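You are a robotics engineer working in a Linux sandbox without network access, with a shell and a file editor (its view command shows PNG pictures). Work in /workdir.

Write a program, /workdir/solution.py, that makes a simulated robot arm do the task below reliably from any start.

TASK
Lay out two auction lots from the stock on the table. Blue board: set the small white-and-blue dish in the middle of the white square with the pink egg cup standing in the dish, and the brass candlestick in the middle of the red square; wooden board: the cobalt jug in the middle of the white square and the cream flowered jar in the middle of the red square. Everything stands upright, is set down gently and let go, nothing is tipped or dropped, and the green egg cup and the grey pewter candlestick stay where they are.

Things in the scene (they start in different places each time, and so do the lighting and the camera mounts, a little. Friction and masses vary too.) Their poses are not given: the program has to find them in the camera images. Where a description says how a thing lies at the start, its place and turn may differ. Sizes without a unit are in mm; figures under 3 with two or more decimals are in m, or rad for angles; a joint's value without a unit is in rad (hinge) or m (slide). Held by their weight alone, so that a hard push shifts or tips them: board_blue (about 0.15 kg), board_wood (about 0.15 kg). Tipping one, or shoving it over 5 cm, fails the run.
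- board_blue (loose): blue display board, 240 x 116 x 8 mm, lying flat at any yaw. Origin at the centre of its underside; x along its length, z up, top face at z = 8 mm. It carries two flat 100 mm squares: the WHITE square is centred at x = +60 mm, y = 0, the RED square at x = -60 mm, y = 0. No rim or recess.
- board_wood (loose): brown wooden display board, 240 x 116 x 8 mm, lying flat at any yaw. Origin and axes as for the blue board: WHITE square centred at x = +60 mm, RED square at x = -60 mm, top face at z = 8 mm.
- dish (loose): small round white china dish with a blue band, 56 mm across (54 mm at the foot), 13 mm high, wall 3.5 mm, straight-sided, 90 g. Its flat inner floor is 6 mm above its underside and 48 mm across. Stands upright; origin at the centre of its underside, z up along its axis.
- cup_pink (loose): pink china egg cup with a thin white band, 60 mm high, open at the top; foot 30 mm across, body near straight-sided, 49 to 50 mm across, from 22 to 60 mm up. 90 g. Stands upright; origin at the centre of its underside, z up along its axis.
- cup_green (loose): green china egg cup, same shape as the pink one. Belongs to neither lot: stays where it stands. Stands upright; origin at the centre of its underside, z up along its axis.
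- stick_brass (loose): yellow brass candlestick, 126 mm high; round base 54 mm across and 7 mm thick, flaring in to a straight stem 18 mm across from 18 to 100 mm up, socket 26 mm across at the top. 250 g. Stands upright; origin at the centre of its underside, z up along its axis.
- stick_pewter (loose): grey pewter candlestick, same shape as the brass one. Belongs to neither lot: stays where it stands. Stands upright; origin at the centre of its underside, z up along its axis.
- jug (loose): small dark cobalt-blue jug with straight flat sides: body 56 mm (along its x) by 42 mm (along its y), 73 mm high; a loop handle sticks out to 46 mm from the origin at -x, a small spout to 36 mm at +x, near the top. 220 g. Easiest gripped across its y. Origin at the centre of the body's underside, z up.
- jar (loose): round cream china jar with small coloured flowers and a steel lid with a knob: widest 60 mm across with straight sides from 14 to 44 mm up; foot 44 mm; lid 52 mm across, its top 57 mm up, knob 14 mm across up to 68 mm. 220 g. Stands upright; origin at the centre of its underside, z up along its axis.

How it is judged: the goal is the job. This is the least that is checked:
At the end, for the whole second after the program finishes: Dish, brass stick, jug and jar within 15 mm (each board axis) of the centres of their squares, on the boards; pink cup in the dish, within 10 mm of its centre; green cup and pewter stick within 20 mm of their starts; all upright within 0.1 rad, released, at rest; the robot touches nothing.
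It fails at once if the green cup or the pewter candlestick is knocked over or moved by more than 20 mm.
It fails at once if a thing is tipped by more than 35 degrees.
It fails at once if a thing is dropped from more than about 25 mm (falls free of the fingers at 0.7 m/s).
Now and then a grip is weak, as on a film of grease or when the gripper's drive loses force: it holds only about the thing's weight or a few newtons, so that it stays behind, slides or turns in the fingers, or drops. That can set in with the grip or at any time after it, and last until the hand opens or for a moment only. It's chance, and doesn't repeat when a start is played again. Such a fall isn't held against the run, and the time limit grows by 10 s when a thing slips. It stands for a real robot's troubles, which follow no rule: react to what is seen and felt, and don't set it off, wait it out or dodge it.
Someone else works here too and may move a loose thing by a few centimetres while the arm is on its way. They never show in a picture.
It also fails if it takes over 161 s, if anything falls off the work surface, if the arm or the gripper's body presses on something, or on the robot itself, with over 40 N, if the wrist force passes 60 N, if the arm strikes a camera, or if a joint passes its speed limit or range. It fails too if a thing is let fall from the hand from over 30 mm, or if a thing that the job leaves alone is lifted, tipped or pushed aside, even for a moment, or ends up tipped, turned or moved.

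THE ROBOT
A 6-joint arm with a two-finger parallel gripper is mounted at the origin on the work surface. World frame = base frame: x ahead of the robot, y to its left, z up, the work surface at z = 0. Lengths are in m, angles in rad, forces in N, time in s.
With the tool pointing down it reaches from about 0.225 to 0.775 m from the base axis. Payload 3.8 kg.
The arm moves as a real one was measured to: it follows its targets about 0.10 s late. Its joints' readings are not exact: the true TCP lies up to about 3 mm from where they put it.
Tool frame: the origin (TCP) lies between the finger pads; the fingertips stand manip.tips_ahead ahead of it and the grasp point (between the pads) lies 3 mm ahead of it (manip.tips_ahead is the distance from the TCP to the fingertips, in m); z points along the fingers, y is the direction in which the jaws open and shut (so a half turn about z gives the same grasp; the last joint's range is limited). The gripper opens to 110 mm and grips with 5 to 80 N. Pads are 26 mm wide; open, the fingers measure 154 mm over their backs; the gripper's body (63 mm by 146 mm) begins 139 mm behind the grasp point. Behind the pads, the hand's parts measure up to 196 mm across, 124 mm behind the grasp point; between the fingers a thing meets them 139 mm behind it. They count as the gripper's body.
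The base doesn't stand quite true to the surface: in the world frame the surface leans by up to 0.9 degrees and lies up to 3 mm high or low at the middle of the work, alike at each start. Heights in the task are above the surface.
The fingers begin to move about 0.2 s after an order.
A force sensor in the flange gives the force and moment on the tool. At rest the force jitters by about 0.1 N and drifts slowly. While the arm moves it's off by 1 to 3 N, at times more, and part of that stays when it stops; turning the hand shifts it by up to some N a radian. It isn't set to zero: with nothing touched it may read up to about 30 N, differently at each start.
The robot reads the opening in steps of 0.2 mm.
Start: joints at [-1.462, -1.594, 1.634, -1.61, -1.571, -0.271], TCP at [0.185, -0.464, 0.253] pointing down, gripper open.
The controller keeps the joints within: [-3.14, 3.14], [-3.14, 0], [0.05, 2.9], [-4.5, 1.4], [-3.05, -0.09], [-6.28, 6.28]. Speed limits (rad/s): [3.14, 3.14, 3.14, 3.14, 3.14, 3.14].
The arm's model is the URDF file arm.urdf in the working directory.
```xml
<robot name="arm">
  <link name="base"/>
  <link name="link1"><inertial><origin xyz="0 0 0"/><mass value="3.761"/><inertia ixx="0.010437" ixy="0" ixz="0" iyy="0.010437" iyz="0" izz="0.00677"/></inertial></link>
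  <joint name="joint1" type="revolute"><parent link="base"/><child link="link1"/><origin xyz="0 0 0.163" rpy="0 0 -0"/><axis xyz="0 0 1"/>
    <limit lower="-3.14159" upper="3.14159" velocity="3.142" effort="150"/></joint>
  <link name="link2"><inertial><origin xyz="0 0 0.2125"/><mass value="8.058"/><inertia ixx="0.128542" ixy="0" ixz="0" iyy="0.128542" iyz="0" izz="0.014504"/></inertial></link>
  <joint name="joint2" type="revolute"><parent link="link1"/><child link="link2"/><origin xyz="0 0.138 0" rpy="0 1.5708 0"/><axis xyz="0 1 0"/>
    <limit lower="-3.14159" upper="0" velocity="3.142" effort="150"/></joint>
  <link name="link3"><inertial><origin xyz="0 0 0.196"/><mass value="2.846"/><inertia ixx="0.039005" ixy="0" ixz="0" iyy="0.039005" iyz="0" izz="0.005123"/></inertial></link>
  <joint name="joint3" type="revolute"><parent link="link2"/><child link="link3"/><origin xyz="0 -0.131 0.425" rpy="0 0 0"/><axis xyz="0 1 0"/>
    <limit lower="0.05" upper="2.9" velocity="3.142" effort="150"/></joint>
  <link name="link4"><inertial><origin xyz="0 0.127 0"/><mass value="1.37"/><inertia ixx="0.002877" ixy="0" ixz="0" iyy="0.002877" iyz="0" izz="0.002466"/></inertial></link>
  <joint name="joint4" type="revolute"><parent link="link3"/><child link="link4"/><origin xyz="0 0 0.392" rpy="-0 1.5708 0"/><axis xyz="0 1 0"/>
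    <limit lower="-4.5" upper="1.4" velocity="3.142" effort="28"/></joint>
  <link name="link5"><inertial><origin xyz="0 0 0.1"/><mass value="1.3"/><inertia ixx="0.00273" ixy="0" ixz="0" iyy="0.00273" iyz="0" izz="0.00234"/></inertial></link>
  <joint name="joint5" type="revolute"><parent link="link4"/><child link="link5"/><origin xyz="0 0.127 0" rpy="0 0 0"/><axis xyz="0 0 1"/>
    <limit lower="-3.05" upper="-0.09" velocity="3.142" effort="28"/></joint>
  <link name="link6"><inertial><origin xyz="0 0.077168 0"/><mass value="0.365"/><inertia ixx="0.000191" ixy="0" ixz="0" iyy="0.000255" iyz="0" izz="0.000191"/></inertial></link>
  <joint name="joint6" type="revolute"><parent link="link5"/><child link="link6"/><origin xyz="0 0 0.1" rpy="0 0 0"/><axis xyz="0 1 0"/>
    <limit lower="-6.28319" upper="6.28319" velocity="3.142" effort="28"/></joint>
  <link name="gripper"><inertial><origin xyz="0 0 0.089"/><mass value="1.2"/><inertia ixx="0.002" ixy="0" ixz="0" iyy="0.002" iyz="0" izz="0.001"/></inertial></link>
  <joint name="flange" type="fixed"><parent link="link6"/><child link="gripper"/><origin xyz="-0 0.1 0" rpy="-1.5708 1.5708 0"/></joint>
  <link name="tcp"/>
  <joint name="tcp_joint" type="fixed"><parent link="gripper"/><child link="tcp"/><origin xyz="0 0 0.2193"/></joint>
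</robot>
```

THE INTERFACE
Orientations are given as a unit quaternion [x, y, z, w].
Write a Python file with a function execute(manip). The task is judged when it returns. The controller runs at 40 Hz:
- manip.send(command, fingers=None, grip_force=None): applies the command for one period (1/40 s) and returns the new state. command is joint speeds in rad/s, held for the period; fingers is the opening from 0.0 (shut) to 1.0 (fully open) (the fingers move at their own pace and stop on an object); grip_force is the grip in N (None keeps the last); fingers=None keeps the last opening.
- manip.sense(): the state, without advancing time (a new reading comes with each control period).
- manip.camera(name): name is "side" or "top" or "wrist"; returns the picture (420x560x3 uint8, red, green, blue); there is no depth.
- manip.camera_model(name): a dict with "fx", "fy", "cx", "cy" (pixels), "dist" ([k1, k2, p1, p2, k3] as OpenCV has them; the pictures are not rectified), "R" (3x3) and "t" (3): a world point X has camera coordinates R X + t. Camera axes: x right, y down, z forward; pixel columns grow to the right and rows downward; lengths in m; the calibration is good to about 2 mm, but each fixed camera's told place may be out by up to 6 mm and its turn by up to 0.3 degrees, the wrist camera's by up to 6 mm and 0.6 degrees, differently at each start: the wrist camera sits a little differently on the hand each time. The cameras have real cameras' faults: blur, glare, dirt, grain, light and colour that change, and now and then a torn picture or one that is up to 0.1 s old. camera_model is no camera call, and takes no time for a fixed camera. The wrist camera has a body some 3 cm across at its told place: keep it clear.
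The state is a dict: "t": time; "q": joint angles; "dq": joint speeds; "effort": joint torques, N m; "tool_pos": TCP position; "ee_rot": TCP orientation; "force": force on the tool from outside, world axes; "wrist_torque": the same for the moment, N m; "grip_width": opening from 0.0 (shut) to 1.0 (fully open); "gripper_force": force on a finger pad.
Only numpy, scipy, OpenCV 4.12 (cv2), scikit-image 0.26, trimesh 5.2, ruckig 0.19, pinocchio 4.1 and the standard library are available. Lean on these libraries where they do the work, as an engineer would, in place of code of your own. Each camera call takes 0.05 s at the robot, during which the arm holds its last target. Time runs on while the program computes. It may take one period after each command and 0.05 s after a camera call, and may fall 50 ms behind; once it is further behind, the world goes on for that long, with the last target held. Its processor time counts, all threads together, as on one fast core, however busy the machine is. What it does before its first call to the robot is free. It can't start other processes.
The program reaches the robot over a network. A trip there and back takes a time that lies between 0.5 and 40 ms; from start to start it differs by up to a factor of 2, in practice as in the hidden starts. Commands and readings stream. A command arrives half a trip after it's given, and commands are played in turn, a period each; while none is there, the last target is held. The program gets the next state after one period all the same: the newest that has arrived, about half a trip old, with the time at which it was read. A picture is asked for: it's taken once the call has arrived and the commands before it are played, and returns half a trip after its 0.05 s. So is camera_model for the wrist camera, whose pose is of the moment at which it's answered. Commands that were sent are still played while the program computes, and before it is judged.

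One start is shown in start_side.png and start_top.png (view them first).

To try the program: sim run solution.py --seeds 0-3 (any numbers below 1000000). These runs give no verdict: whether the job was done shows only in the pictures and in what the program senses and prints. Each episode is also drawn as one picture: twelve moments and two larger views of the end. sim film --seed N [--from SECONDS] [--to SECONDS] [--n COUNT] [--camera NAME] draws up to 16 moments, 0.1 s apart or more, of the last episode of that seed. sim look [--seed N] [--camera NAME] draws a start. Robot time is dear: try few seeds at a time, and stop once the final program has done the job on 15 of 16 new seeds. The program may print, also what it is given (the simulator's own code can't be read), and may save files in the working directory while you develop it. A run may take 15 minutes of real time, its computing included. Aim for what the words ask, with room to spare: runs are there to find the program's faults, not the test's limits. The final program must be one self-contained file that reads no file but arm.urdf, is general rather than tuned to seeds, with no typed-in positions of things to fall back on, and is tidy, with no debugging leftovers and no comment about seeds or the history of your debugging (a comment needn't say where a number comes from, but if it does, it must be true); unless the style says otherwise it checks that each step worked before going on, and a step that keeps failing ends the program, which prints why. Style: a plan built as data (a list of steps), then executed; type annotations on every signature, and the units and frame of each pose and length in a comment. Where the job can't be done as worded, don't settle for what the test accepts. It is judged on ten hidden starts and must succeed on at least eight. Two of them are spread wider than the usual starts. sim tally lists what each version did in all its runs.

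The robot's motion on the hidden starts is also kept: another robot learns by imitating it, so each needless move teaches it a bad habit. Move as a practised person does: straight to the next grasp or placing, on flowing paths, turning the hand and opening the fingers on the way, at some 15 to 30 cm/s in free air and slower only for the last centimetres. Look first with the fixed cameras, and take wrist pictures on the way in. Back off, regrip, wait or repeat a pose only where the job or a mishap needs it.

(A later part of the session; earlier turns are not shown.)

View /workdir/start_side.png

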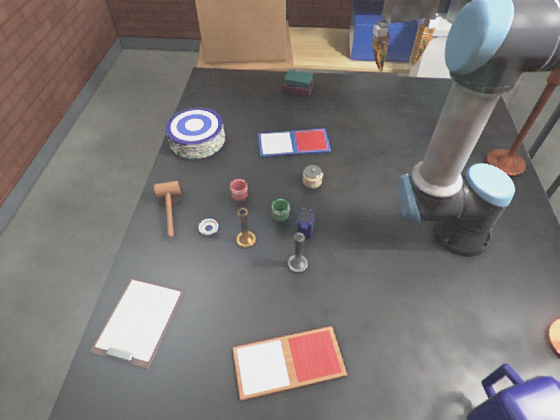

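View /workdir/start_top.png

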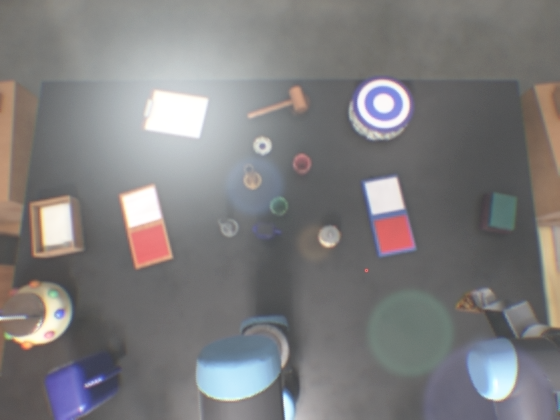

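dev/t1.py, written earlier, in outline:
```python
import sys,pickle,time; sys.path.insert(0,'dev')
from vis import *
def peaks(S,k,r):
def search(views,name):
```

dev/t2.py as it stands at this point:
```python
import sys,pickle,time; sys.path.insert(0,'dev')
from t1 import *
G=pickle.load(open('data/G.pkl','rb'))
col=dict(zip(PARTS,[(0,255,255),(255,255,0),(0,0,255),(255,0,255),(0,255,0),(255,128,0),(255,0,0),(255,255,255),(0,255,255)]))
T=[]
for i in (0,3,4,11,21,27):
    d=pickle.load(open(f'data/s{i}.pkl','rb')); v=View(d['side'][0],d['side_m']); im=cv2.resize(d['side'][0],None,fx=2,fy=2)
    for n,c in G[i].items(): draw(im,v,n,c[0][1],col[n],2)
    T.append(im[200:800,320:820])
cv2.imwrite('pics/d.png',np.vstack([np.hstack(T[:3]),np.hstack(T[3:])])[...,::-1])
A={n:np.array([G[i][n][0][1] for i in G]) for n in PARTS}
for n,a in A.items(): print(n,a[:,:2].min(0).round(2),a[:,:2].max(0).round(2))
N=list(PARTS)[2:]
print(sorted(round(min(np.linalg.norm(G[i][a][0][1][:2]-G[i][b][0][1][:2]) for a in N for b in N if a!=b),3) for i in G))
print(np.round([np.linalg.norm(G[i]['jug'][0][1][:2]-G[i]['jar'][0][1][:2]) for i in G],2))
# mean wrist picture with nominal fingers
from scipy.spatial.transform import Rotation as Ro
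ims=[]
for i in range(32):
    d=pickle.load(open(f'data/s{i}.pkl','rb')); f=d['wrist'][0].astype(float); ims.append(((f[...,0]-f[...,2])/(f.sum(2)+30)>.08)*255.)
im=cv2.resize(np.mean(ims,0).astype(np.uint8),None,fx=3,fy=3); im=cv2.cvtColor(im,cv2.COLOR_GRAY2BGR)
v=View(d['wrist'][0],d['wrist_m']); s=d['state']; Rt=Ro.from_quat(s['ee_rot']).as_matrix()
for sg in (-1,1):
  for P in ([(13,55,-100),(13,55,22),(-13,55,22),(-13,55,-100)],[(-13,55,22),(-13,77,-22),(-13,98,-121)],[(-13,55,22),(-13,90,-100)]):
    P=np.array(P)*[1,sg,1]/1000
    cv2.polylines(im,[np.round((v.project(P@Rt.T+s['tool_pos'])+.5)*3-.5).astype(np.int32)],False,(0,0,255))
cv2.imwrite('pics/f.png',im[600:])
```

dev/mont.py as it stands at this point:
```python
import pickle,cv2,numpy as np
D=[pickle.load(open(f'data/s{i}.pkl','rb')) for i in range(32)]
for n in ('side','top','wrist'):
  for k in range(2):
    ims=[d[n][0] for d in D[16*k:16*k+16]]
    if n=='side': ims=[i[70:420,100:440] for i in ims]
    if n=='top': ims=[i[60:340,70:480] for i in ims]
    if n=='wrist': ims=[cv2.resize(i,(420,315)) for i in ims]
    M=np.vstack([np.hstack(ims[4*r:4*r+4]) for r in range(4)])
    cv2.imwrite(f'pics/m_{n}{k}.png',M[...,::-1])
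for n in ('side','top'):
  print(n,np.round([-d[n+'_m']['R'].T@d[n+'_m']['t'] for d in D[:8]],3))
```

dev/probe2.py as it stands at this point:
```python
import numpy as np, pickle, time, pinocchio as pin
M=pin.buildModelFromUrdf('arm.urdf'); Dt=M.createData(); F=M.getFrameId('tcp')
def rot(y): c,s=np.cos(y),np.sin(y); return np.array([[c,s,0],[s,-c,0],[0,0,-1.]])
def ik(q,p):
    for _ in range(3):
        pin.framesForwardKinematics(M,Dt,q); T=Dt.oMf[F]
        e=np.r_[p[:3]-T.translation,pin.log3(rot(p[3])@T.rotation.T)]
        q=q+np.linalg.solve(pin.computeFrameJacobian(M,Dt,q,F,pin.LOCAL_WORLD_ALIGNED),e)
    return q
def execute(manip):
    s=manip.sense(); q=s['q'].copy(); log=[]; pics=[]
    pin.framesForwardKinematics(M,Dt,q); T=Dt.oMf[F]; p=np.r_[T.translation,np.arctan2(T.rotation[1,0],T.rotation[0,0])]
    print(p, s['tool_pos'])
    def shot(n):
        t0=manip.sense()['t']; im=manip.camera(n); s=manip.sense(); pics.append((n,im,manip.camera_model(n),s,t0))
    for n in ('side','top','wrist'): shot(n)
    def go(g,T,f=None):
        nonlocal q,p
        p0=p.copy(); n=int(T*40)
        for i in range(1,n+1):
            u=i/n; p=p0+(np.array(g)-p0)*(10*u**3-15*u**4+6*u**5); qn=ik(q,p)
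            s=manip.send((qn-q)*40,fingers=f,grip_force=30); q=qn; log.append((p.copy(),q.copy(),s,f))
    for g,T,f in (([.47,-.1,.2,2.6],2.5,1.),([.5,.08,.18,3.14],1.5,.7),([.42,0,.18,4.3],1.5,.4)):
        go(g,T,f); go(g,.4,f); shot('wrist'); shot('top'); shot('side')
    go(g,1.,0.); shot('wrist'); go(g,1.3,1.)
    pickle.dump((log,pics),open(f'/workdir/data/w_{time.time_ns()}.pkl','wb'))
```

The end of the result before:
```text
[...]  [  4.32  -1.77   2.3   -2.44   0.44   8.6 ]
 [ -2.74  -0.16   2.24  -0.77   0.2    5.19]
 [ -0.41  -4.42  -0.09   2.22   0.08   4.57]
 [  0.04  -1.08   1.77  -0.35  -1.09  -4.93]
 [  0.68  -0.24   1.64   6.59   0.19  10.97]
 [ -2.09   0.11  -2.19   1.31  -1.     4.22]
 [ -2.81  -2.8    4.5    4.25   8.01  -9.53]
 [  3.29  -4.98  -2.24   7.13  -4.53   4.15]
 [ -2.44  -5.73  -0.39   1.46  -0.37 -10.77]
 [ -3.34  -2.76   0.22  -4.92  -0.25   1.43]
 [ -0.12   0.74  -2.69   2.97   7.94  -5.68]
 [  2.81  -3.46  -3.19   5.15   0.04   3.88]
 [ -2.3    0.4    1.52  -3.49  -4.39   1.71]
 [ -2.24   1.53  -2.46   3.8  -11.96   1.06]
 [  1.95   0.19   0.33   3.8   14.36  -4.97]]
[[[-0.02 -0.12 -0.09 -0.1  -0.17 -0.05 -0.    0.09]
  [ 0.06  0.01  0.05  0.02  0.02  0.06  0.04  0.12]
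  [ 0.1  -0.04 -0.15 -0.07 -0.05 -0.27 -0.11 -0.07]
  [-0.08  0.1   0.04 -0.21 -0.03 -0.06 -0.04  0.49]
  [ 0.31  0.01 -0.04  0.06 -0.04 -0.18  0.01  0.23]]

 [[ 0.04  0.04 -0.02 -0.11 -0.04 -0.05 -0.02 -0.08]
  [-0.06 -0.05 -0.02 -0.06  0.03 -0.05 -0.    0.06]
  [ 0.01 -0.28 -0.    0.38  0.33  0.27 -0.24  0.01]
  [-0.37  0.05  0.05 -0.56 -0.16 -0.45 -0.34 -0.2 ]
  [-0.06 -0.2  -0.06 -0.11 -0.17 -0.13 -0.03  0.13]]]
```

```bash
cd /workdir; python - <<'E'
import pickle,numpy as np,sys
sys.path.insert(0,'dev')
from t1 import *
G=pickle.load(open('data/G.pkl','rb'))
print(max(np.hypot(*(G[i][b][0][1][:2]+s*.06*np.array([np.cos(G[i][b][0][1][3]),np.sin(G[i][b][0][1][3])]))) for i in G for b in ('board_blue','board_wood') for s in (-1,1)))
rows=[]
for i in (1,11,23):
  d=pickle.load(open(f'data/s{i}.pkl','rb'))
  rows.append(np.hstack([View(d[n][0],d[n+'_m']).plan(np.array([.15,-.65]),z,(200,325),.004)[0] for z in (0,.04,.08) for n in ('side','top')]))
cv2.imwrite('pics/d.png',np.vstack(rows)[...,::-1].clip(0,255).astype(np.uint8))
bad=[]
for i in range(32):
  d=pickle.load(open(f'data/s{i}.pkl','rb'))
  for n in ('side','top','wrist'):
    B=np.array([cv2.GaussianBlur(x,(0,0),1.5) for x in d[n]]).astype(float); m=np.median(B,0)
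    for k in range(3):
      f=(abs(B[k]-m).max(2)>30).mean()
      if f>.002: bad.append((i,n,k,round(f,3)))
print(bad)
E
cat > dev/probe3.py <<'E'
import numpy as np, pickle, time, pinocchio as pin
exec(open('/workdir/dev/probe2.py').read().split('def execute')[0])
def execute(manip):
    s=manip.sense(); q=s['q'].copy(); log=[]
    pin.framesForwardKinematics(M,Dt,q); T=Dt.oMf[F]; p=np.r_[T.translation,np.arctan2(T.rotation[1,0],T.rotation[0,0])]
    def to(g):
        nonlocal q,p
        p=np.array(g); qn=ik(q,p); s=manip.send((qn-q)*40,fingers=.6,grip_force=30); q=qn; log.append((p.copy(),s)); return s
    def go(g,T,pic=False):
        p0=p.copy(); n=int(T*40)
        for i in range(1,n+1):
            u=i/n; to(p0+(np.array(g)-p0)*(10*u**3-15*u**4+6*u**5))
            if pic and i==n//2: manip.camera('wrist'); log.append((p.copy(),manip.sense()))
    for k,(x,y) in enumerate(((.22,-.42),(.3,-.1),(.3,.15),(.74,.13),(.7,-.05))[:3]+((.56,.0),)):
        if k==3: break
        go([x,y,p[2]+.03 if k else .1,2.6],1.5,k==1); go([x,y,.034,2.6],.8); go(p,.3); f0=np.mean([l[1]['force'][2] for l in log[-6:]]); n0=len(log)
        while p[2]>.008:
            s=to(p-[0,0,.01/40,0])
            if s['force'][2]-f0>2: break
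        go(p,.3); print(x,y,[(round(l[1]['tool_pos'][2]*1000-22,2),round(l[1]['force'][2]-f0,1)) for l in log[-18:-6]+log[-1:]].__str__().replace('np.float64',''),round(p[2]*1000-22,2))
        go(p+[0,0,.04,0],.5)
    pickle.dump(log,open(f'/workdir/data/t_{time.time_ns()}.pkl','wb'))
E
sim run dev/probe3.py --seeds 0-2; python - <<'E'
import pickle,glob,numpy as np
L=pickle.load(open(sorted(glob.glob('/workdir/data/t_*'))[0],'rb'))
t=np.array([s['t'] for p,s in L]); P=np.array([s['tool_pos'] for p,s in L]); i=np.argmax(np.diff(t))
for k in range(i-4,i+14): print(round(t[k],3),round(np.linalg.norm(P[k]-P[k-1])/(t[k]-t[k-1]),3),round(np.linalg.norm(L[k][1]['dq']),3),L[k][1]['force'].round(1))
E
```

View /workdir/pics/d.png

```text
0.7506035553063682
[(6, 'top', 1, np.float64(0.002)), (9, 'top', 0, np.float64(0.003)), (9, 'top', 1, np.float64(0.003)), (9, 'top', 2, np.float64(0.002)), (11, 'side', 0, np.float64(0.003)), (11, 'side', 1, np.float64(0.205)), (11, 'side', 2, np.float64(0.074)), (11, 'top', 0, np.float64(0.134)), (11, 'top', 1, np.float64(0.305)), (13, 'wrist', 1, np.float64(0.015)), (14, 'top', 0, np.float64(0.004)), (14, 'top', 1, np.float64(0.086)), (16, 'wrist', 1, np.float64(0.017)), (16, 'wrist', 2, np.float64(0.01)), (19, 'wrist', 1, np.float64(0.006)), (20, 'top', 0, np.float64(0.145)), (20, 'top', 1, np.float64(0.273)), (20, 'top', 2, np.float64(0.042)), (22, 'top', 0, np.float64(0.066)), (22, 'top', 1, np.float64(0.153))]
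seed 0: ran (15.17 s)
  peaks (forces smoothed over 0.04 s; joint_speed as a share of its limit): {'wrist_N': 13.57, 'joint_speed': 0.34}
  printed:
    0.22 -0.42 [((2.92), (-0.0)), ((2.67), (-0.1)), ((2.42), (0.0)), ((2.16), (0.3)), ((1.93), (1.7)), ((1.73), (3.5)), ((1.55), (5.8)), ((1.39), (8.6)), ((1.31), (10.2)), ((1.27), (11.1)), ((1.25), (11.5)), ((1.25), (11.5)), ((1.25), (11.6))] 0.75
    0.3 -0.1 [((1.91), (0.1)), ((1.67), (0.2)), ((1.41), (0.5)), ((1.17), (0.6)), ((0.92), (1.0)), ((0.7), (3.1)), ((0.49), (5.2)), ((0.32), (8.1)), ((0.23), (10.1)), ((0.18), (11.3)), ((0.14), (12.1)), ((0.13), (12.5)), ((0.1), (12.9))] -0.25
    0.3 0.15 [((1.42), (-0.0)), ((1.16), (0.1)), ((0.91), (-0.0)), ((0.67), (0.0)), ((0.42), (1.4)), ((0.2), (3.2)), ((0.0), (5.1)), ((-0.18), (8.1)), ((-0.29), (10.0)), ((-0.35), (11.2)), ((-0.38), (12.1)), ((-0.4), (12.3)), ((-0.41), (12.5))] -0.75
seed 1: ran (15.17 s)
  peaks (forces smoothed over 0.04 s; joint_speed as a share of its limit): {'wrist_N': 13.68, 'joint_speed': 0.34}
  printed:
    0.22 -0.42 [((2.92), (-0.2)), ((2.66), (-0.2)), ((2.41), (-0.2)), ((2.16), (0.2)), ((1.93), (1.2)), ((1.72), (3.2)), ((1.53), (5.9)), ((1.4), (8.2)), ((1.3), (9.8)), ((1.26), (10.5)), ((1.25), (11.0)), ((1.24), (11.2)), ((1.24), (11.3))] 0.75
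    0.3 -0.1 [((1.92), (-0.1)), ((1.66), (0.3)), ((1.41), (0.1)), ((1.16), (0.0)), ((0.92), (1.5)), ((0.69), (3.0)), ((0.49), (5.0)), ((0.31), (7.4)), ((0.22), (9.7)), ((0.18), (11.3)), ((0.13), (12.0)), ((0.12), (12.7)), ((0.1), (13.0))] -0.25
    0.3 0.15 [((1.41), (0.6)), ((1.16), (0.3)), ((0.91), (0.4)), ((0.66), (0.6)), ((0.42), (2.0)), ((0.2), (3.6)), ((-0.0), (5.7)), ((-0.18), (8.4)), ((-0.29), (10.4)), ((-0.35), (11.5)), ((-0.38), (12.3)), ((-0.4), (12.6)), ((-0.41), (13.0))] -0.75
seed 2: ran (15.17 s)
  peaks (forces smoothed over 0.04 s; joint_speed as a share of its limit): {'wrist_N': 13.68, 'joint_speed': 0.34}
  printed:
    0.22 -0.42 [((2.91), (0.7)), ((2.67), (0.3)), ((2.41), (0.2)), ((2.17), (0.6)), ((1.93), (1.9)), ((1.72), (3.9)), ((1.53), (6.6)), ((1.4), (8.9)), ((1.3), (10.7)), ((1.26), (11.4)), ((1.25), (11.9)), ((1.24), (11.9)), ((1.25), (11.9))] 0.75
    0.3 -0.1 [((1.91), (-0.1)), ((1.66), (-0.1)), ((1.41), (-0.2)), ((1.16), (0.0)), ((0.91), (0.9)), ((0.69), (2.8)), ((0.49), (5.1)), ((0.32), (7.5)), ((0.23), (9.8)), ((0.17), (11.0)), ((0.14), (11.8)), ((0.12), (12.3)), ((0.1), (12.8))] -0.25
    0.3 0.15 [((1.41), (0.3)), ((1.16), (0.2)), ((0.91), (0.1)), ((0.66), (0.5)), ((0.42), (1.5)), ((0.2), (3.6)), ((-0.0), (5.7)), ((-0.18), (8.3)), ((-0.29), (10.4)), ((-0.35), (11.6)), ((-0.38), (12.1)), ((-0.4), (12.6)), ((-0.41), (12.8))] -0.75
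seed 0 drawn, picture: /workdir/pics/film_38_0.png
seed 1 drawn, picture: /workdir/pics/film_38_1.png
seed 2 drawn, picture: /workdir/pics/film_38_2.png
3 run
5.175 0.353 1.075 [ -2.    3.4 -12.5]
5.2 0.366 1.119 [ -1.3   4.1 -12.8]
5.225 0.378 1.16 [ -0.3   4.2 -11.7]
5.25 0.387 1.198 [ -1.6   3.2 -11. ]
5.275 0.395 1.232 [ -1.5   4.5 -12.1]
5.325 0.382 0.999 [  0.1  11.9 -11.8]
5.35 0.273 0.708 [  0.3  10.6 -10.3]
5.375 0.218 0.731 [ -2.1   4.3 -12. ]
5.4 0.245 0.898 [ -3.    3.1 -13. ]
5.425 0.296 1.057 [ -2.2   3.3 -12.1]
5.45 0.338 1.175 [ -2.2   4.3 -11.4]
5.475 0.365 1.252 [ -1.6   4.8 -11.6]
5.5 0.378 1.298 [ -2.3   4.9 -11.6]
5.525 0.382 1.32 [ -1.4   5.5 -10.6]
5.55 0.38 1.326 [ -1.2   6.8 -10.1]
5.575 0.374 1.32 [ -1.5   6.4 -10.9]
5.6 0.365 1.306 [ -1.3   6.9 -11. ]
5.625 0.354 1.278 [ -1.4   6.9 -11.6]
```

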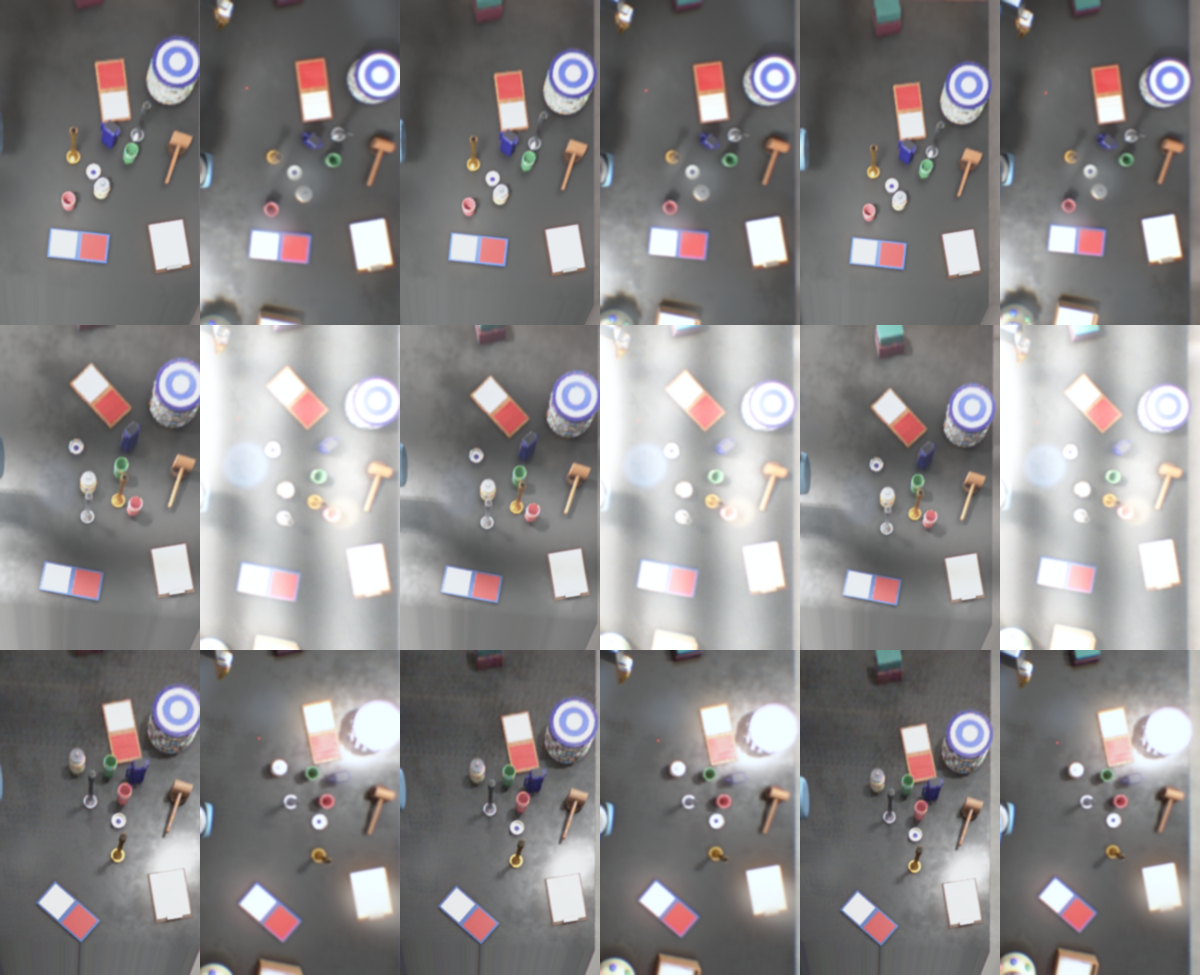

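```bash
cd /workdir; python - <<'E'
import pickle,numpy as np
G=pickle.load(open('data/G.pkl','rb'))
for n,c in G[1].items(): print(n,c[0][1].round(3))
print(pickle.load(open('data/s1.pkl','rb'))['state']['force'])
E
```

```text
board_blue [0.464 0.332 0.    3.242]
board_wood [ 0.6   -0.288  0.     1.471]
dish [0.522 0.041 0.    0.   ]
cup_pink [0.426 0.176 0.    0.   ]
cup_green [ 0.662 -0.009  0.     0.   ]
stick_brass [ 0.442 -0.024  0.     0.   ]
stick_pewter [0.522 0.037 0.    0.   ]
jug [ 0.582 -0.082  0.     0.785]
jar [0.552 0.122 0.    0.   ]
[  3.67185944   6.81402076 -11.39796454]
```

```bash
cd /workdir; python - <<'E'
s=open('dev/probe3.py').read()
a=s.index("    for k,(x,y)"); b=s.index("go([x,y,.034")
s=s[:a]+"    for k,(x,y) in enumerate(((.47,-.46),(.43,-.17),(.69,.13),(.66,.33))):\n        go([x,y,.19,3.14],1.5); "+s[b:].replace("2.6],.8","3.14],1.2").replace("[0,0,.04,0],.5","[0,0,.17,0],1.")
open('dev/probe4.py','w').write(s)
E
sim run dev/probe4.py --seeds 0
```

```text
seed 0: ran (24.12 s)
  peaks (forces smoothed over 0.04 s; joint_speed as a share of its limit): {'wrist_N': 12.51, 'joint_speed': 0.31}
  printed:
    0.47 -0.46 [((1.67), (0.2)), ((1.42), (0.3)), ((1.17), (0.2)), ((0.92), (0.4)), ((0.67), (0.6)), ((0.44), (2.3)), ((0.27), (4.4)), ((0.15), (5.9)), ((0.09), (6.6)), ((0.07), (7.2)), ((0.06), (7.2)), ((0.07), (7.3)), ((0.07), (7.2))] -0.5
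    0.43 -0.17 [((1.16), (-0.5)), ((0.91), (-0.4)), ((0.67), (-0.2)), ((0.42), (-0.2)), ((0.17), (0.9)), ((-0.04), (3.6)), ((-0.22), (6.0)), ((-0.37), (8.5)), ((-0.45), (10.3)), ((-0.5), (11.4)), ((-0.52), (11.7)), ((-0.52), (11.8)), ((-0.52), (11.8))] -1.0
    0.69 0.13 [((-1.08), (-0.5)), ((-1.34), (0.0)), ((-1.58), (-0.1)), ((-1.84), (0.5)), ((-2.04), (1.8)), ((-2.21), (3.6)), ((-2.35), (5.6)), ((-2.45), (7.0)), ((-2.5), (7.6)), ((-2.52), (7.8)), ((-2.52), (8.0)), ((-2.52), (7.9)), ((-2.51), (7.9))] -3.25
    0.66 0.33 [((-1.32), (0.1)), ((-1.58), (-0.1)), ((-1.83), (-0.2)), ((-2.08), (0.7)), ((-2.28), (1.9)), ((-2.45), (3.5)), ((-2.58), (5.2)), ((-2.67), (6.4)), ((-2.72), (7.3)), ((-2.74), (7.4)), ((-2.74), (7.5)), ((-2.74), (7.2)), ((-2.73), (7.3))] -3.5
seed 0 drawn, picture: /workdir/pics/film_39_0.png
1 run
```

```bash
cd /workdir; cat > solution.py <<'E'
"""Lay out two auction lots: five things go from the stock onto the squares of two boards.

The fixed cameras find everything, a plan of transfers is built, and each transfer is carried out
on one arched path in and one arched path across, corrected by wrist pictures on the way.

Units: m, rad, s and N, unless a comment says mm or px. Frames:
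  world  the robot's base frame: x ahead, y to the left, z up.
  thing  origin at the centre of a thing's underside, z up.
  tool   origin at the TCP, z along the fingers, y along the jaws' travel.
A thing's pose is [x, y, z, yaw] of its origin, world frame. A hand pose is [x, y, z, yaw] of the
point midway between the fingertips, world frame, fingers down, yaw being the heading of tool x.
"""
from __future__ import annotations

import itertools
import math
from dataclasses import dataclass
from typing import Any, Iterable, Sequence

import cv2
import numpy as np
import pinocchio as pin
from scipy.ndimage import gaussian_filter1d
from scipy.optimize import least_squares
from scipy.spatial.transform import Rotation

Array = np.ndarray
Colour = tuple[float, float, float]  # red, green, blue, 0 to 255
Part = tuple[Array, Colour]          # corners of a convex part (m, thing frame) and its colour

# ------------------------------------------------------------------------------ the cell

PERIOD = 0.025                        # s, one control period
JOINT_SPEED = 2.6                     # rad/s, the most that is ordered
WRIST_TURN = 5.6                      # rad, the part of the last joint's range that is used
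FULL_OPENING = 0.110                  # m
FINGER_HALF_WIDTH = 0.014             # m, along tool x
SURFACE = (0.0027, -0.0062, -0.0020)  # world z = a + b x + c y (m), from fingertip touches
# Outline of one finger as the wrist camera sees it: m, tool frame, y counted from the pad's face.
FINGER_OUTLINE = np.array([(11.4, -0.5, -70), (12.9, 0.4, 22), (-12.9, 0.4, 22),
                           (-14, 9.4, 0), (-14, 19.1, -20), (-14, 27.2, -40)]) / 1000
FINGER_ROOT = np.array([(14, -1, -140), (-16, 46, -140), (-16, 46, -90)]) / 1000  # likewise

# ------------------------------------------------------------------------------ the motion

CRUISE = 0.28          # m/s, in free air
ACCELERATION = 0.9     # m/s^2, along and across the path
TURN_LEVER = 0.16      # m of path that one rad of yaw counts for
ROUNDING = 0.022       # m, how broadly a path's corners are rounded
SIDE_ROOM = 0.022      # m, kept beside an obstacle in passing
HEAD_ROOM = 0.022      # m, kept above an obstacle in passing
LOOK_HEIGHT = 0.045    # m above the thing to be taken, or the spot to be filled, for the last look
JAW_ROOM = (0.011, 0.007)  # m between each open pad and the thing: usually, and in a tight spot
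SMALL_SHIFT = 0.010    # m, a correction that is blended into the running path
GRIP_FORCE = 30.0      # N
BUMP_FORCE = 8.0       # N upward, an unexpected touch while going down
TOUCH_FORCE = 2.0      # N upward, a thing has landed
IN_PLACE = 0.008       # m, the most that a thing may be seen off its spot
ATTEMPTS = 4           # per step of the plan


class Mishap(Exception):
    """A step went wrong in a way that another attempt can mend."""


class Failure(Exception):
    """The job cannot go on."""


def surface_height(xy: Array) -> float:
    """World z (m) of the work surface under a world point (m)."""
    return float(SURFACE[0] + SURFACE[1] * xy[0] + SURFACE[2] * xy[1])


def turn(yaw: float) -> Array:
    """Rotation matrix about z by yaw (rad)."""
    c, s = math.cos(yaw), math.sin(yaw)
    return np.array([[c, -s, 0.0], [s, c, 0.0], [0.0, 0.0, 1.0]])


def wrap(angle: Any, period: float = 2 * math.pi) -> Any:
    """The angle (rad) brought within half a period of zero."""
    return (angle + period / 2) % period - period / 2


def apart(a: Array, b: Array) -> float:
    """Horizontal distance (m) between two poses."""
    return math.hypot(a[0] - b[0], a[1] - b[1])


# ------------------------------------------------------------------------------ the things

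@dataclass(frozen=True, eq=False)
class Shape:
    """What a thing looks like, the room it takes and how it is gripped."""
    parts: tuple[Part, ...]  # in painting order, lowest first
    posts: Array             # upright cylinders around it: x, y, radius, top (m, thing frame)
    usual_score: float       # about what a true match scores
    width: float = 0.0       # m between the pads when gripped
    tip_height: float = 0.0  # m from its underside up to the fingertips when gripped
    is_round: bool = True

    @property
    def height(self) -> float:
        """m above its underside."""
        return float(self.posts[:, 3].max())

    @property
    def radius(self) -> float:
        """m from its axis to its farthest point."""
        return float((np.hypot(self.posts[:, 0], self.posts[:, 1]) + self.posts[:, 2]).max())


def lathe(*profile: tuple[float, float]) -> Array:
    """Corners (m, thing frame) of a turned part given as (radius, height) pairs in mm."""
    a = np.linspace(0, 2 * math.pi, 24, endpoint=False)
    return np.array([(r * math.cos(t), r * math.sin(t), z) for r, z in profile for t in a]) / 1000


def block(xs: Sequence[float], ys: Sequence[float], zs: Sequence[float]) -> Array:
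    """Corners (m, thing frame) of a box given by its limits in mm."""
    return np.array(list(itertools.product(xs, ys, zs))) / 1000


def posts_mm(*rows: tuple[float, float, float, float]) -> Array:
    """Cylinders (m, thing frame) from rows of x, y, radius, top in mm."""
    return np.array(rows) / 1000


def shade(colour: Colour, factor: float) -> Colour:
    return colour[0] * factor, colour[1] * factor, colour[2] * factor


TABLE_GREY, WHITE, RED, COBALT = (100, 100, 100), (230, 230, 230), (200, 60, 65), (45, 45, 125)


def board(colour: Colour) -> Shape:
    parts = ((block((-120, 120), (-58, 58), (0, 8)), colour),
             (block((10, 110), (-50, 50), (8,)), WHITE),
             (block((-110, -10), (-50, 50), (8,)), RED))
    grid = itertools.product(np.linspace(-108, 108, 11), np.linspace(-46, 46, 5))
    return Shape(parts, posts_mm(*((x, y, 15, 8) for x, y in grid)), 1.0, is_round=False)


def egg_cup(outside: Colour, inside: Colour) -> Shape:
    parts = ((lathe((15, 0), (24.5, 22), (25, 60)), outside),
             (lathe((25, 60)), shade(outside, 1.15)),
             (lathe((21.5, 60)), inside))
    return Shape(parts, posts_mm((0, 0, 25, 60)), 0.85, width=0.050, tip_height=0.025)


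def candlestick(base: Colour, stem: Colour) -> Shape:
    parts = ((lathe((27, 0), (27, 7)), base),
             (lathe((18, 8)), shade(base, 0.75)),
             (lathe((9, 14), (9, 100)), stem),
             (lathe((9, 100), (13, 110), (13, 126)), stem),
             (lathe((13, 126)), shade(stem, 1.25)),
             (lathe((9, 126)), (75, 72, 70)))
    return Shape(parts, posts_mm((0, 0, 27, 14), (0, 0, 13, 126)), 0.8,
                 width=0.026, tip_height=0.070)


SHAPES = {
    "board_blue": board((70, 105, 185)),
    "board_wood": board((205, 145, 100)),
    "dish": Shape(((lathe((27, 0), (28, 12)), (120, 125, 160)),
                   (lathe((28, 13)), WHITE),
                   (lathe((10, 6)), (100, 95, 185))),
                  posts_mm((0, 0, 28, 13)), 0.95, width=0.056, tip_height=0.002),
    "cup_pink": egg_cup((190, 100, 110), (165, 70, 80)),
    "cup_green": egg_cup((85, 155, 100), (60, 125, 75)),
    "stick_brass": candlestick((215, 165, 80), (125, 90, 45)),
    "stick_pewter": candlestick((175, 175, 175), (75, 75, 75)),
    "jug": Shape(((block((-46, -28), (-3.5, 3.5), (22, 58)), COBALT),
                  (block((-28, 28), (-21, 21), (0, 69)), COBALT),
                  (block((26, 36), (-8, 8), (60, 69)), COBALT),
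                  (block((-23, 23), (-17, 17), (73,)), (90, 90, 95))),
                 posts_mm((-13, 0, 25, 73), (13, 0, 25, 73), (-38, 0, 9, 62)), 0.55,
                 width=0.042, tip_height=0.030, is_round=False),
    "jar": Shape(((lathe((22, 0), (30, 14), (30, 44), (26, 54)), (205, 190, 160)),
                  (lathe((26, 57)), (170, 170, 170)),
                  (lathe((7, 58), (7, 68)), (200, 200, 200))),
                 posts_mm((0, 0, 31, 57), (0, 0, 7, 68)), 0.85, width=0.060, tip_height=0.016),
}
BOARDS = ("board_blue", "board_wood")
STOCK = tuple(name for name in SHAPES if name not in BOARDS)
BOARD_HALF = np.array([0.120, 0.058])  # m, along the board's x and y
BOARD_TOP = 0.008                      # m above its underside


@dataclass(frozen=True)
class Transfer:
    """One step of the plan: stand a thing on a spot of its base."""
    thing: str
    base: str
    spot: tuple[float, float, float]  # m, the base's frame


WHITE_SQUARE, RED_SQUARE = (0.060, 0.0, BOARD_TOP), (-0.060, 0.0, BOARD_TOP)  # m, board frame
DISH_FLOOR = (0.0, 0.0, 0.006)                                                # m, dish frame
JOB = (
    Transfer("dish", "board_blue", WHITE_SQUARE),
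    Transfer("cup_pink", "dish", DISH_FLOOR),
    Transfer("stick_brass", "board_blue", RED_SQUARE),
    Transfer("jug", "board_wood", WHITE_SQUARE),
    Transfer("jar", "board_wood", RED_SQUARE),
)


def placed_parts(name: str, pose: Array) -> list[Array]:
    """Corners (m, world frame) of each part of a thing at a pose."""
    return [corners @ turn(pose[3]).T + pose[:3] for corners, _ in SHAPES[name].parts]


def placed_posts(name: str, pose: Array) -> Array:
    """Cylinders x, y, radius, top (m, world frame) around a thing at a pose."""
    posts = SHAPES[name].posts.copy()
    posts[:, :2] = posts[:, :2] @ turn(pose[3])[:2, :2].T + pose[:2]
    posts[:, 3] += pose[2]
    return posts


# ------------------------------------------------------------------------------ seeing

EDGE_MIX = np.array([[1, 1, 1], [2, -2, 0], [1, 1, -2]], np.float32) / 3
COLOUR_MIX = np.array([[1 / 3, 1 / 3, 1 / 3], [0.87, -0.87, 0], [0.5, 0.5, -1]], np.float32)


def edge_field(rgb: Array, noise: float | None = None) -> Array:
    """Edge directions as doubled-angle vectors, whose length hardly depends on the contrast."""
    gx = cv2.transform(cv2.Sobel(rgb, cv2.CV_32F, 1, 0, scale=1 / 8), EDGE_MIX)
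    gy = cv2.transform(cv2.Sobel(rgb, cv2.CV_32F, 0, 1, scale=1 / 8), EDGE_MIX)
    xx, yy, xy = (cv2.transform(p, np.ones((1, 3))) for p in (gx * gx, gy * gy, gx * gy))
    strength = np.sqrt(xx + yy) + 1e-3
    if noise is None:
        noise = 1.0 + 1.5 * float(np.median(strength[::3, ::3]))
    weight = 1 / (strength * (cv2.GaussianBlur(strength, (0, 0), 2.0) + noise))
    return cv2.merge([(xx - yy) * weight, 2 * xy * weight])


def colour_field(rgb: Array, grey: Array | float) -> Array:
    """Two hue channels and the brightness against the surrounding grey, all saturating."""
    light, a, b = cv2.split(cv2.transform(rgb, COLOUR_MIX))
    norm = np.sqrt(a * a + b * b + (8 + 0.12 * light) ** 2)
    return cv2.merge([a / norm, b / norm, 0.6 * np.tanh(3 * np.log((light + 10) / (grey + 10)))])


@dataclass(frozen=True)
class Camera:
    """A world point X (m) has camera coordinates rotation @ (X - eye)."""
    matrix: Array      # px
    distortion: Array
    rotation: Array
    eye: Array         # m

    @staticmethod
    def from_model(model: dict[str, Any]) -> Camera:
        matrix = np.array([[model["fx"], 0, model["cx"]], [0, model["fy"], model["cy"]], [0, 0, 1]])
        rotation = np.asarray(model["R"], float)
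        return Camera(matrix, np.asarray(model["dist"], float), rotation,
                      -rotation.T @ np.asarray(model["t"], float))

    def moved(self, rotation: Array, shift: Array) -> Camera:
        """This camera described in a frame in which its own frame has the given pose (m)."""
        return Camera(self.matrix, self.distortion, self.rotation @ rotation.T,
                      rotation @ self.eye + shift)

    def project(self, points: Array) -> Array:
        """Pixels of points (m, the camera's reference frame)."""
        local = (points - self.eye) @ self.rotation.T
        return cv2.projectPoints(local, np.zeros(3), np.zeros(3), self.matrix,
                                 self.distortion)[0][:, 0]


class View:
    """A white-balanced picture with its camera and a mask of what the robot does not hide."""

    def __init__(self, picture: Array, camera: Camera, hiding: Iterable[Array] = ()) -> None:
        """hiding: corners (m, world frame) of convex bodies that are in the way."""
        self.camera = camera
        tints = picture[::8, ::8].reshape(-1, 3) + 5.0
        tints /= tints.mean(axis=1, keepdims=True)
        spread = np.ptp(tints, axis=1)
        cast = np.median(tints[spread <= max(0.4, np.quantile(spread, 0.2))], axis=0)
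        self.rgb = cv2.transform(cv2.GaussianBlur(picture, (3, 3), 0.6).astype(np.float32),
                                 np.diag(1 / cast))
        small = cv2.resize(cv2.cvtColor(picture, cv2.COLOR_RGB2GRAY), None, fx=1 / 8, fy=1 / 8,
                           interpolation=cv2.INTER_AREA)
        span = int(0.14 * camera.matrix[0, 0] / camera.eye[2] / 8) | 1  # 0.14 m, in small px
        self.grey = cv2.resize(cv2.medianBlur(small, span), picture.shape[1::-1]).astype(np.float32)
        self.open = np.ones(picture.shape[:2], np.uint8)
        self.hide(hiding)

    def hide(self, bodies: Iterable[Array]) -> None:
        """Mask convex bodies given by their corners (m, world frame)."""
        for corners in bodies:
            hull = cv2.convexHull(self.camera.project(corners).clip(-5e3, 5e3).astype(np.int32))
            cv2.fillConvexPoly(self.open, hull, 0)
            cv2.polylines(self.open, [hull], True, 0, 3)

    def flatten(self, corner: Array, cells: Array, cell: float) -> tuple[Array, Array, Array]:
        """Edge field, colour field and mask on a level grid: first node at corner (m, world
        frame), cells nodes along x and y, cell (m) apart."""
        camera = self.camera
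        to_camera = camera.rotation @ np.c_[[cell, 0, 0], [0, cell, 0], corner - camera.eye]
        maps = cv2.initUndistortRectifyMap(camera.matrix, camera.distortion, np.eye(3),
                                           np.linalg.inv(to_camera), cells.tolist(), cv2.CV_32FC1)
        rgb, grey = (cv2.remap(layer, *maps, cv2.INTER_LINEAR, borderMode=cv2.BORDER_REPLICATE)
                     for layer in (self.rgb, self.grey))
        rgb = cv2.GaussianBlur(rgb, (3, 3), 0.7)
        mask = cv2.erode(cv2.remap(self.open, *maps, cv2.INTER_NEAREST), None).astype(np.float32)
        return edge_field(rgb) * mask[..., None], colour_field(rgb, grey), mask


def paint(name: str, pose: Array, eye: Array, cell: float) -> tuple[Array, Array, Array, Array]:
    """A thing as seen from eye (m, world frame), cast onto the level of its underside, on a grid
    of cell (m): the first node (cells from its origin), edge field, colour field and coverage."""
    outlines = []
    for corners in placed_parts(name, pose):
        stretch = (eye[2] - pose[2]) / (eye[2] - corners[:, 2:])
        outlines.append((eye[:2] + (corners[:, :2] - eye[:2]) * stretch - pose[:2]) / cell)
    everything = np.vstack(outlines)
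    first = np.floor(everything.min(axis=0)).astype(int) - 3
    size = np.ceil(everything.max(axis=0)).astype(int) + 4 - first
    canvas = cv2.repeat(np.array([[(*TABLE_GREY, 0)]], np.uint8), 3 * size[1], 3 * size[0])
    for outline, (_, colour) in zip(outlines, SHAPES[name].parts):
        sixteenths = np.round(((outline - first) * 3 + 1) * 16).astype(np.int32)
        cv2.fillConvexPoly(canvas, cv2.convexHull(sixteenths), (*colour, 255), shift=4)
    canvas = cv2.resize(canvas, size.tolist(), interpolation=cv2.INTER_AREA).astype(np.float32)
    canvas = cv2.GaussianBlur(canvas, (3, 3), 0.8)
    rgb = np.ascontiguousarray(canvas[..., :3])
    return first, edge_field(rgb, 5.0), colour_field(rgb, 100.0), (canvas[..., 3] / 255) ** 2


def correlate(field: Array, pattern: Array) -> Array:
    return cv2.matchTemplate(field, pattern, cv2.TM_CCORR)


def score_grid(view: View, name: str, centre: Array, steps: int, cell: float,
               yaws: Array) -> tuple[Array, Array]:
    """How well a thing matches, and which share of it is in sight, for each yaw (rad) and each
    shift of up to steps cells (m) along y and x from the pose centre."""
    patterns = [paint(name, np.r_[centre[:3], yaw], view.camera.eye, cell) for yaw in yaws]
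    low = np.min([p[0] for p in patterns], axis=0)
    high = np.max([p[0] + p[3].shape[::-1] for p in patterns], axis=0)
    edges, colours, mask = view.flatten(centre[:3] + np.r_[(low - steps) * cell, 0],
                                        high - low + 2 * steps, cell)
    colours = np.dstack([colours, (colours * colours).sum(axis=2)]) * mask[..., None]
    scores, shares = [], []
    for first, edge, colour, cover in patterns:
        x, y = first - low
        window = np.s_[y:y + cover.shape[0] + 2 * steps, x:x + cover.shape[1] + 2 * steps]
        cover = cover / cover.sum()
        lines = (edge * edge).sum(axis=2)
        # Over the open pixels: one half, less the squared difference in colour.
        tint = correlate(colours[window], np.dstack([2 * colour, -np.ones_like(cover)]) * cover[..., None])
        tint += correlate(mask[window], cover * (0.5 - (colour * colour).sum(axis=2)))
        scores.append(correlate(edges[window], edge / lines.sum()) + 0.7 * tint)
        shares.append(correlate(mask[window], lines / lines.sum()))
    return np.array(scores), np.array(shares)


def joint_grid(views: Sequence[View], name: str, centre: Array, steps: int, cell: float,
               yaws: Array) -> tuple[Array, Array]:
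    """As score_grid for several views, in units of the thing's usual score. Several views get a
    cell of slack, since their cameras do not quite agree."""
    grids = [score_grid(view, name, centre, steps, cell, yaws) for view in views]
    scores, shares = [g[0] for g in grids], sum(g[1] for g in grids)
    if len(views) > 1:
        scores = [np.array([cv2.GaussianBlur(cv2.dilate(layer, None), (3, 3), 0.8) for layer in s])
                  for s in scores]
    return sum(scores) / np.maximum(shares, 0.6) / SHAPES[name].usual_score, shares


@dataclass(frozen=True)
class Fit:
    pose: Array     # world frame
    quality: float  # about 1 for a true match
    share: float    # how much of the thing was in sight, summed over the views


def summit(values: Array, index: int) -> float:
    """The place of a maximum at index, refined by a parabola through its neighbours."""
    if not 0 < index < len(values) - 1:
        return float(index)
    before, top, after = values[index - 1:index + 2]
    return index + float(np.clip(0.5 * (before - after) / min(before - 2 * top + after, -1e-9), -1, 1))


def best_fit(views: Sequence[View], name: str, guess: Array, reach: float, cell: float,
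             turns: Sequence[float] = (0.0,), taken: Sequence[Array] = ()) -> Fit:
    """The best match within reach (m) of the pose guess and at the given turns (rad) from it, on
    a grid of cell (m), away from the poses that other things have taken."""
    steps = round(reach / cell)
    yaws = guess[3] + np.array((0.0,) if SHAPES[name].is_round else turns)
    scores, shares = joint_grid(views, name, guess, steps, cell, yaws)
    shifts = np.arange(-steps, steps + 1) * cell
    for other in taken:
        near = np.hypot(guess[0] + shifts - other[0], (guess[1] + shifts - other[1])[:, None]) < 0.04
        scores[:, near] = -1.0
    k, i, j = np.unravel_index(scores.argmax(), scores.shape)
    pose = np.array([guess[0] + (summit(scores[k, i], j) - steps) * cell,
                     guess[1] + (summit(scores[k, :, j], i) - steps) * cell, guess[2],
                     np.interp(summit(scores.max(axis=(1, 2)), k), np.arange(len(yaws)), yaws)])
    return Fit(pose, float(scores[k, i, j]), float(shares[k, i, j]))


def sightings(views: Sequence[View], name: str) -> list[Fit]:
    """The likeliest places of a thing on all of the surface that the arm can work on."""
    if name in BOARDS:
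        tiles, half, cell, count = [(0.48, -0.27), (0.48, 0.27)], 0.28, 0.010, 2
        yaws, turns = np.arange(20) * math.pi / 10, np.arange(-3, 4) * 0.06
    else:
        tiles, half, cell, count = list(itertools.product((0.37, 0.63), (-0.26, 0.0, 0.26))), 0.135, 0.0045, 5
        yaws = np.zeros(1) if SHAPES[name].is_round else np.arange(3) * math.pi / 3
        turns = np.arange(-6, 6) * math.pi / 6
    steps, peaks = round(half / cell), []
    for tile in tiles:
        scores = joint_grid(views, name, np.r_[tile, surface_height(np.array(tile)), 0], steps, cell, yaws)[0]
        best = scores.max(axis=0)
        for i, j in np.argwhere(best == cv2.dilate(best, np.ones((11, 11)))):
            xy = tile + (np.array([j, i]) - steps) * cell
            peaks.append((best[i, j], np.r_[xy, surface_height(xy), yaws[scores[:, i, j].argmax()]]))
    peaks.sort(key=lambda peak: -peak[0])
    fits = [best_fit(views, name, pose, 3 * cell, cell / 2, turns)
            for score, pose in peaks[:count] if score > 0.5 * peaks[0][0]]
    return sorted(fits, key=lambda fit: -fit.quality)


def find_everything(views: Sequence[View]) -> dict[str, Array]:
    """Poses (world frame) of all things: the best set of sightings that do not overlap."""
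    poses = {}
    for names, spacing in ((BOARDS, 0.10), (STOCK, 0.04)):  # m between two origins, at least
        choices = itertools.product(*(sightings(views, name) for name in names))
        for fits in sorted(choices, key=lambda choice: -sum(fit.quality for fit in choice)):
            if all(apart(a.pose, b.pose) > spacing for a, b in itertools.combinations(fits, 2)):
                poses.update({n: fit.pose for n, fit in zip(names, fits) if fit.quality > 0.4})
                break
    return poses


def find_clutter(views: Sequence[View]) -> Array:
    """Cylinders x, y, radius, top (m, world frame) wherever every view shows edges that are not
    masked. Their height is not measured: they are taken to be 0.1 m tall."""
    corner, cell = np.array([0.2, -0.6, 0.04]), 0.005  # m, world frame
    busy = np.ones((240, 130), bool)
    for view in views:
        edges = view.flatten(corner, np.array(busy.shape[::-1]), cell)[0]
        busy &= cv2.dilate(cv2.blur(np.linalg.norm(edges, axis=2), (3, 3)), np.ones((5, 5))) > 0.6
    busy = cv2.morphologyEx(busy.astype(np.uint8), cv2.MORPH_OPEN, np.ones((9, 9)))
    nodes = np.argwhere(busy[::3, ::3])[:, ::-1] * 3 * cell + corner[:2]
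    return np.c_[nodes, np.full(len(nodes), 0.005), np.full(len(nodes), 0.1)]


def finger_points(points: Array, opening: float, side: int) -> Array:
    """Points of a finger (m, y from its pad) in the tool frame; side is the sign of its y."""
    return (points + [0, opening / 2, 0]) * [1, side, 1]


def calibrate_wrist(picture: Array, told: Camera, opening: float) -> Camera:
    """Correct the wrist camera's mount (tool frame) until the fingers' outlines, opening (m)
    apart, fall on their edges in the picture."""
    rgb = cv2.GaussianBlur(picture, (3, 3), 0.6).astype(np.float32)
    orange = cv2.GaussianBlur((rgb[..., 0] - rgb[..., 2]) / (rgb.sum(axis=2) + 30), (0, 0), 1.0)
    lines = [(a, b, side) for side in (-1, 1)
             for a, b in itertools.pairwise(finger_points(FINGER_OUTLINE, opening, side))]
    points = np.vstack([a + np.linspace(0.15, 0.85, 8)[:, None] * (b - a) for a, b, _ in lines])
    along = np.repeat([(b - a) * side for a, b, side in lines], 8, axis=0)
    spread = np.repeat([0.0035, 0.005], 3)  # m and rad, the mount's likely error

    def mounted(error: Array) -> Camera:
        return Camera(told.matrix, told.distortion,
                      Rotation.from_rotvec(error[3:]).as_matrix() @ told.rotation, told.eye + error[:3])

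    def step_across(layer: Array, pixels: Array, offset: Array) -> Array:
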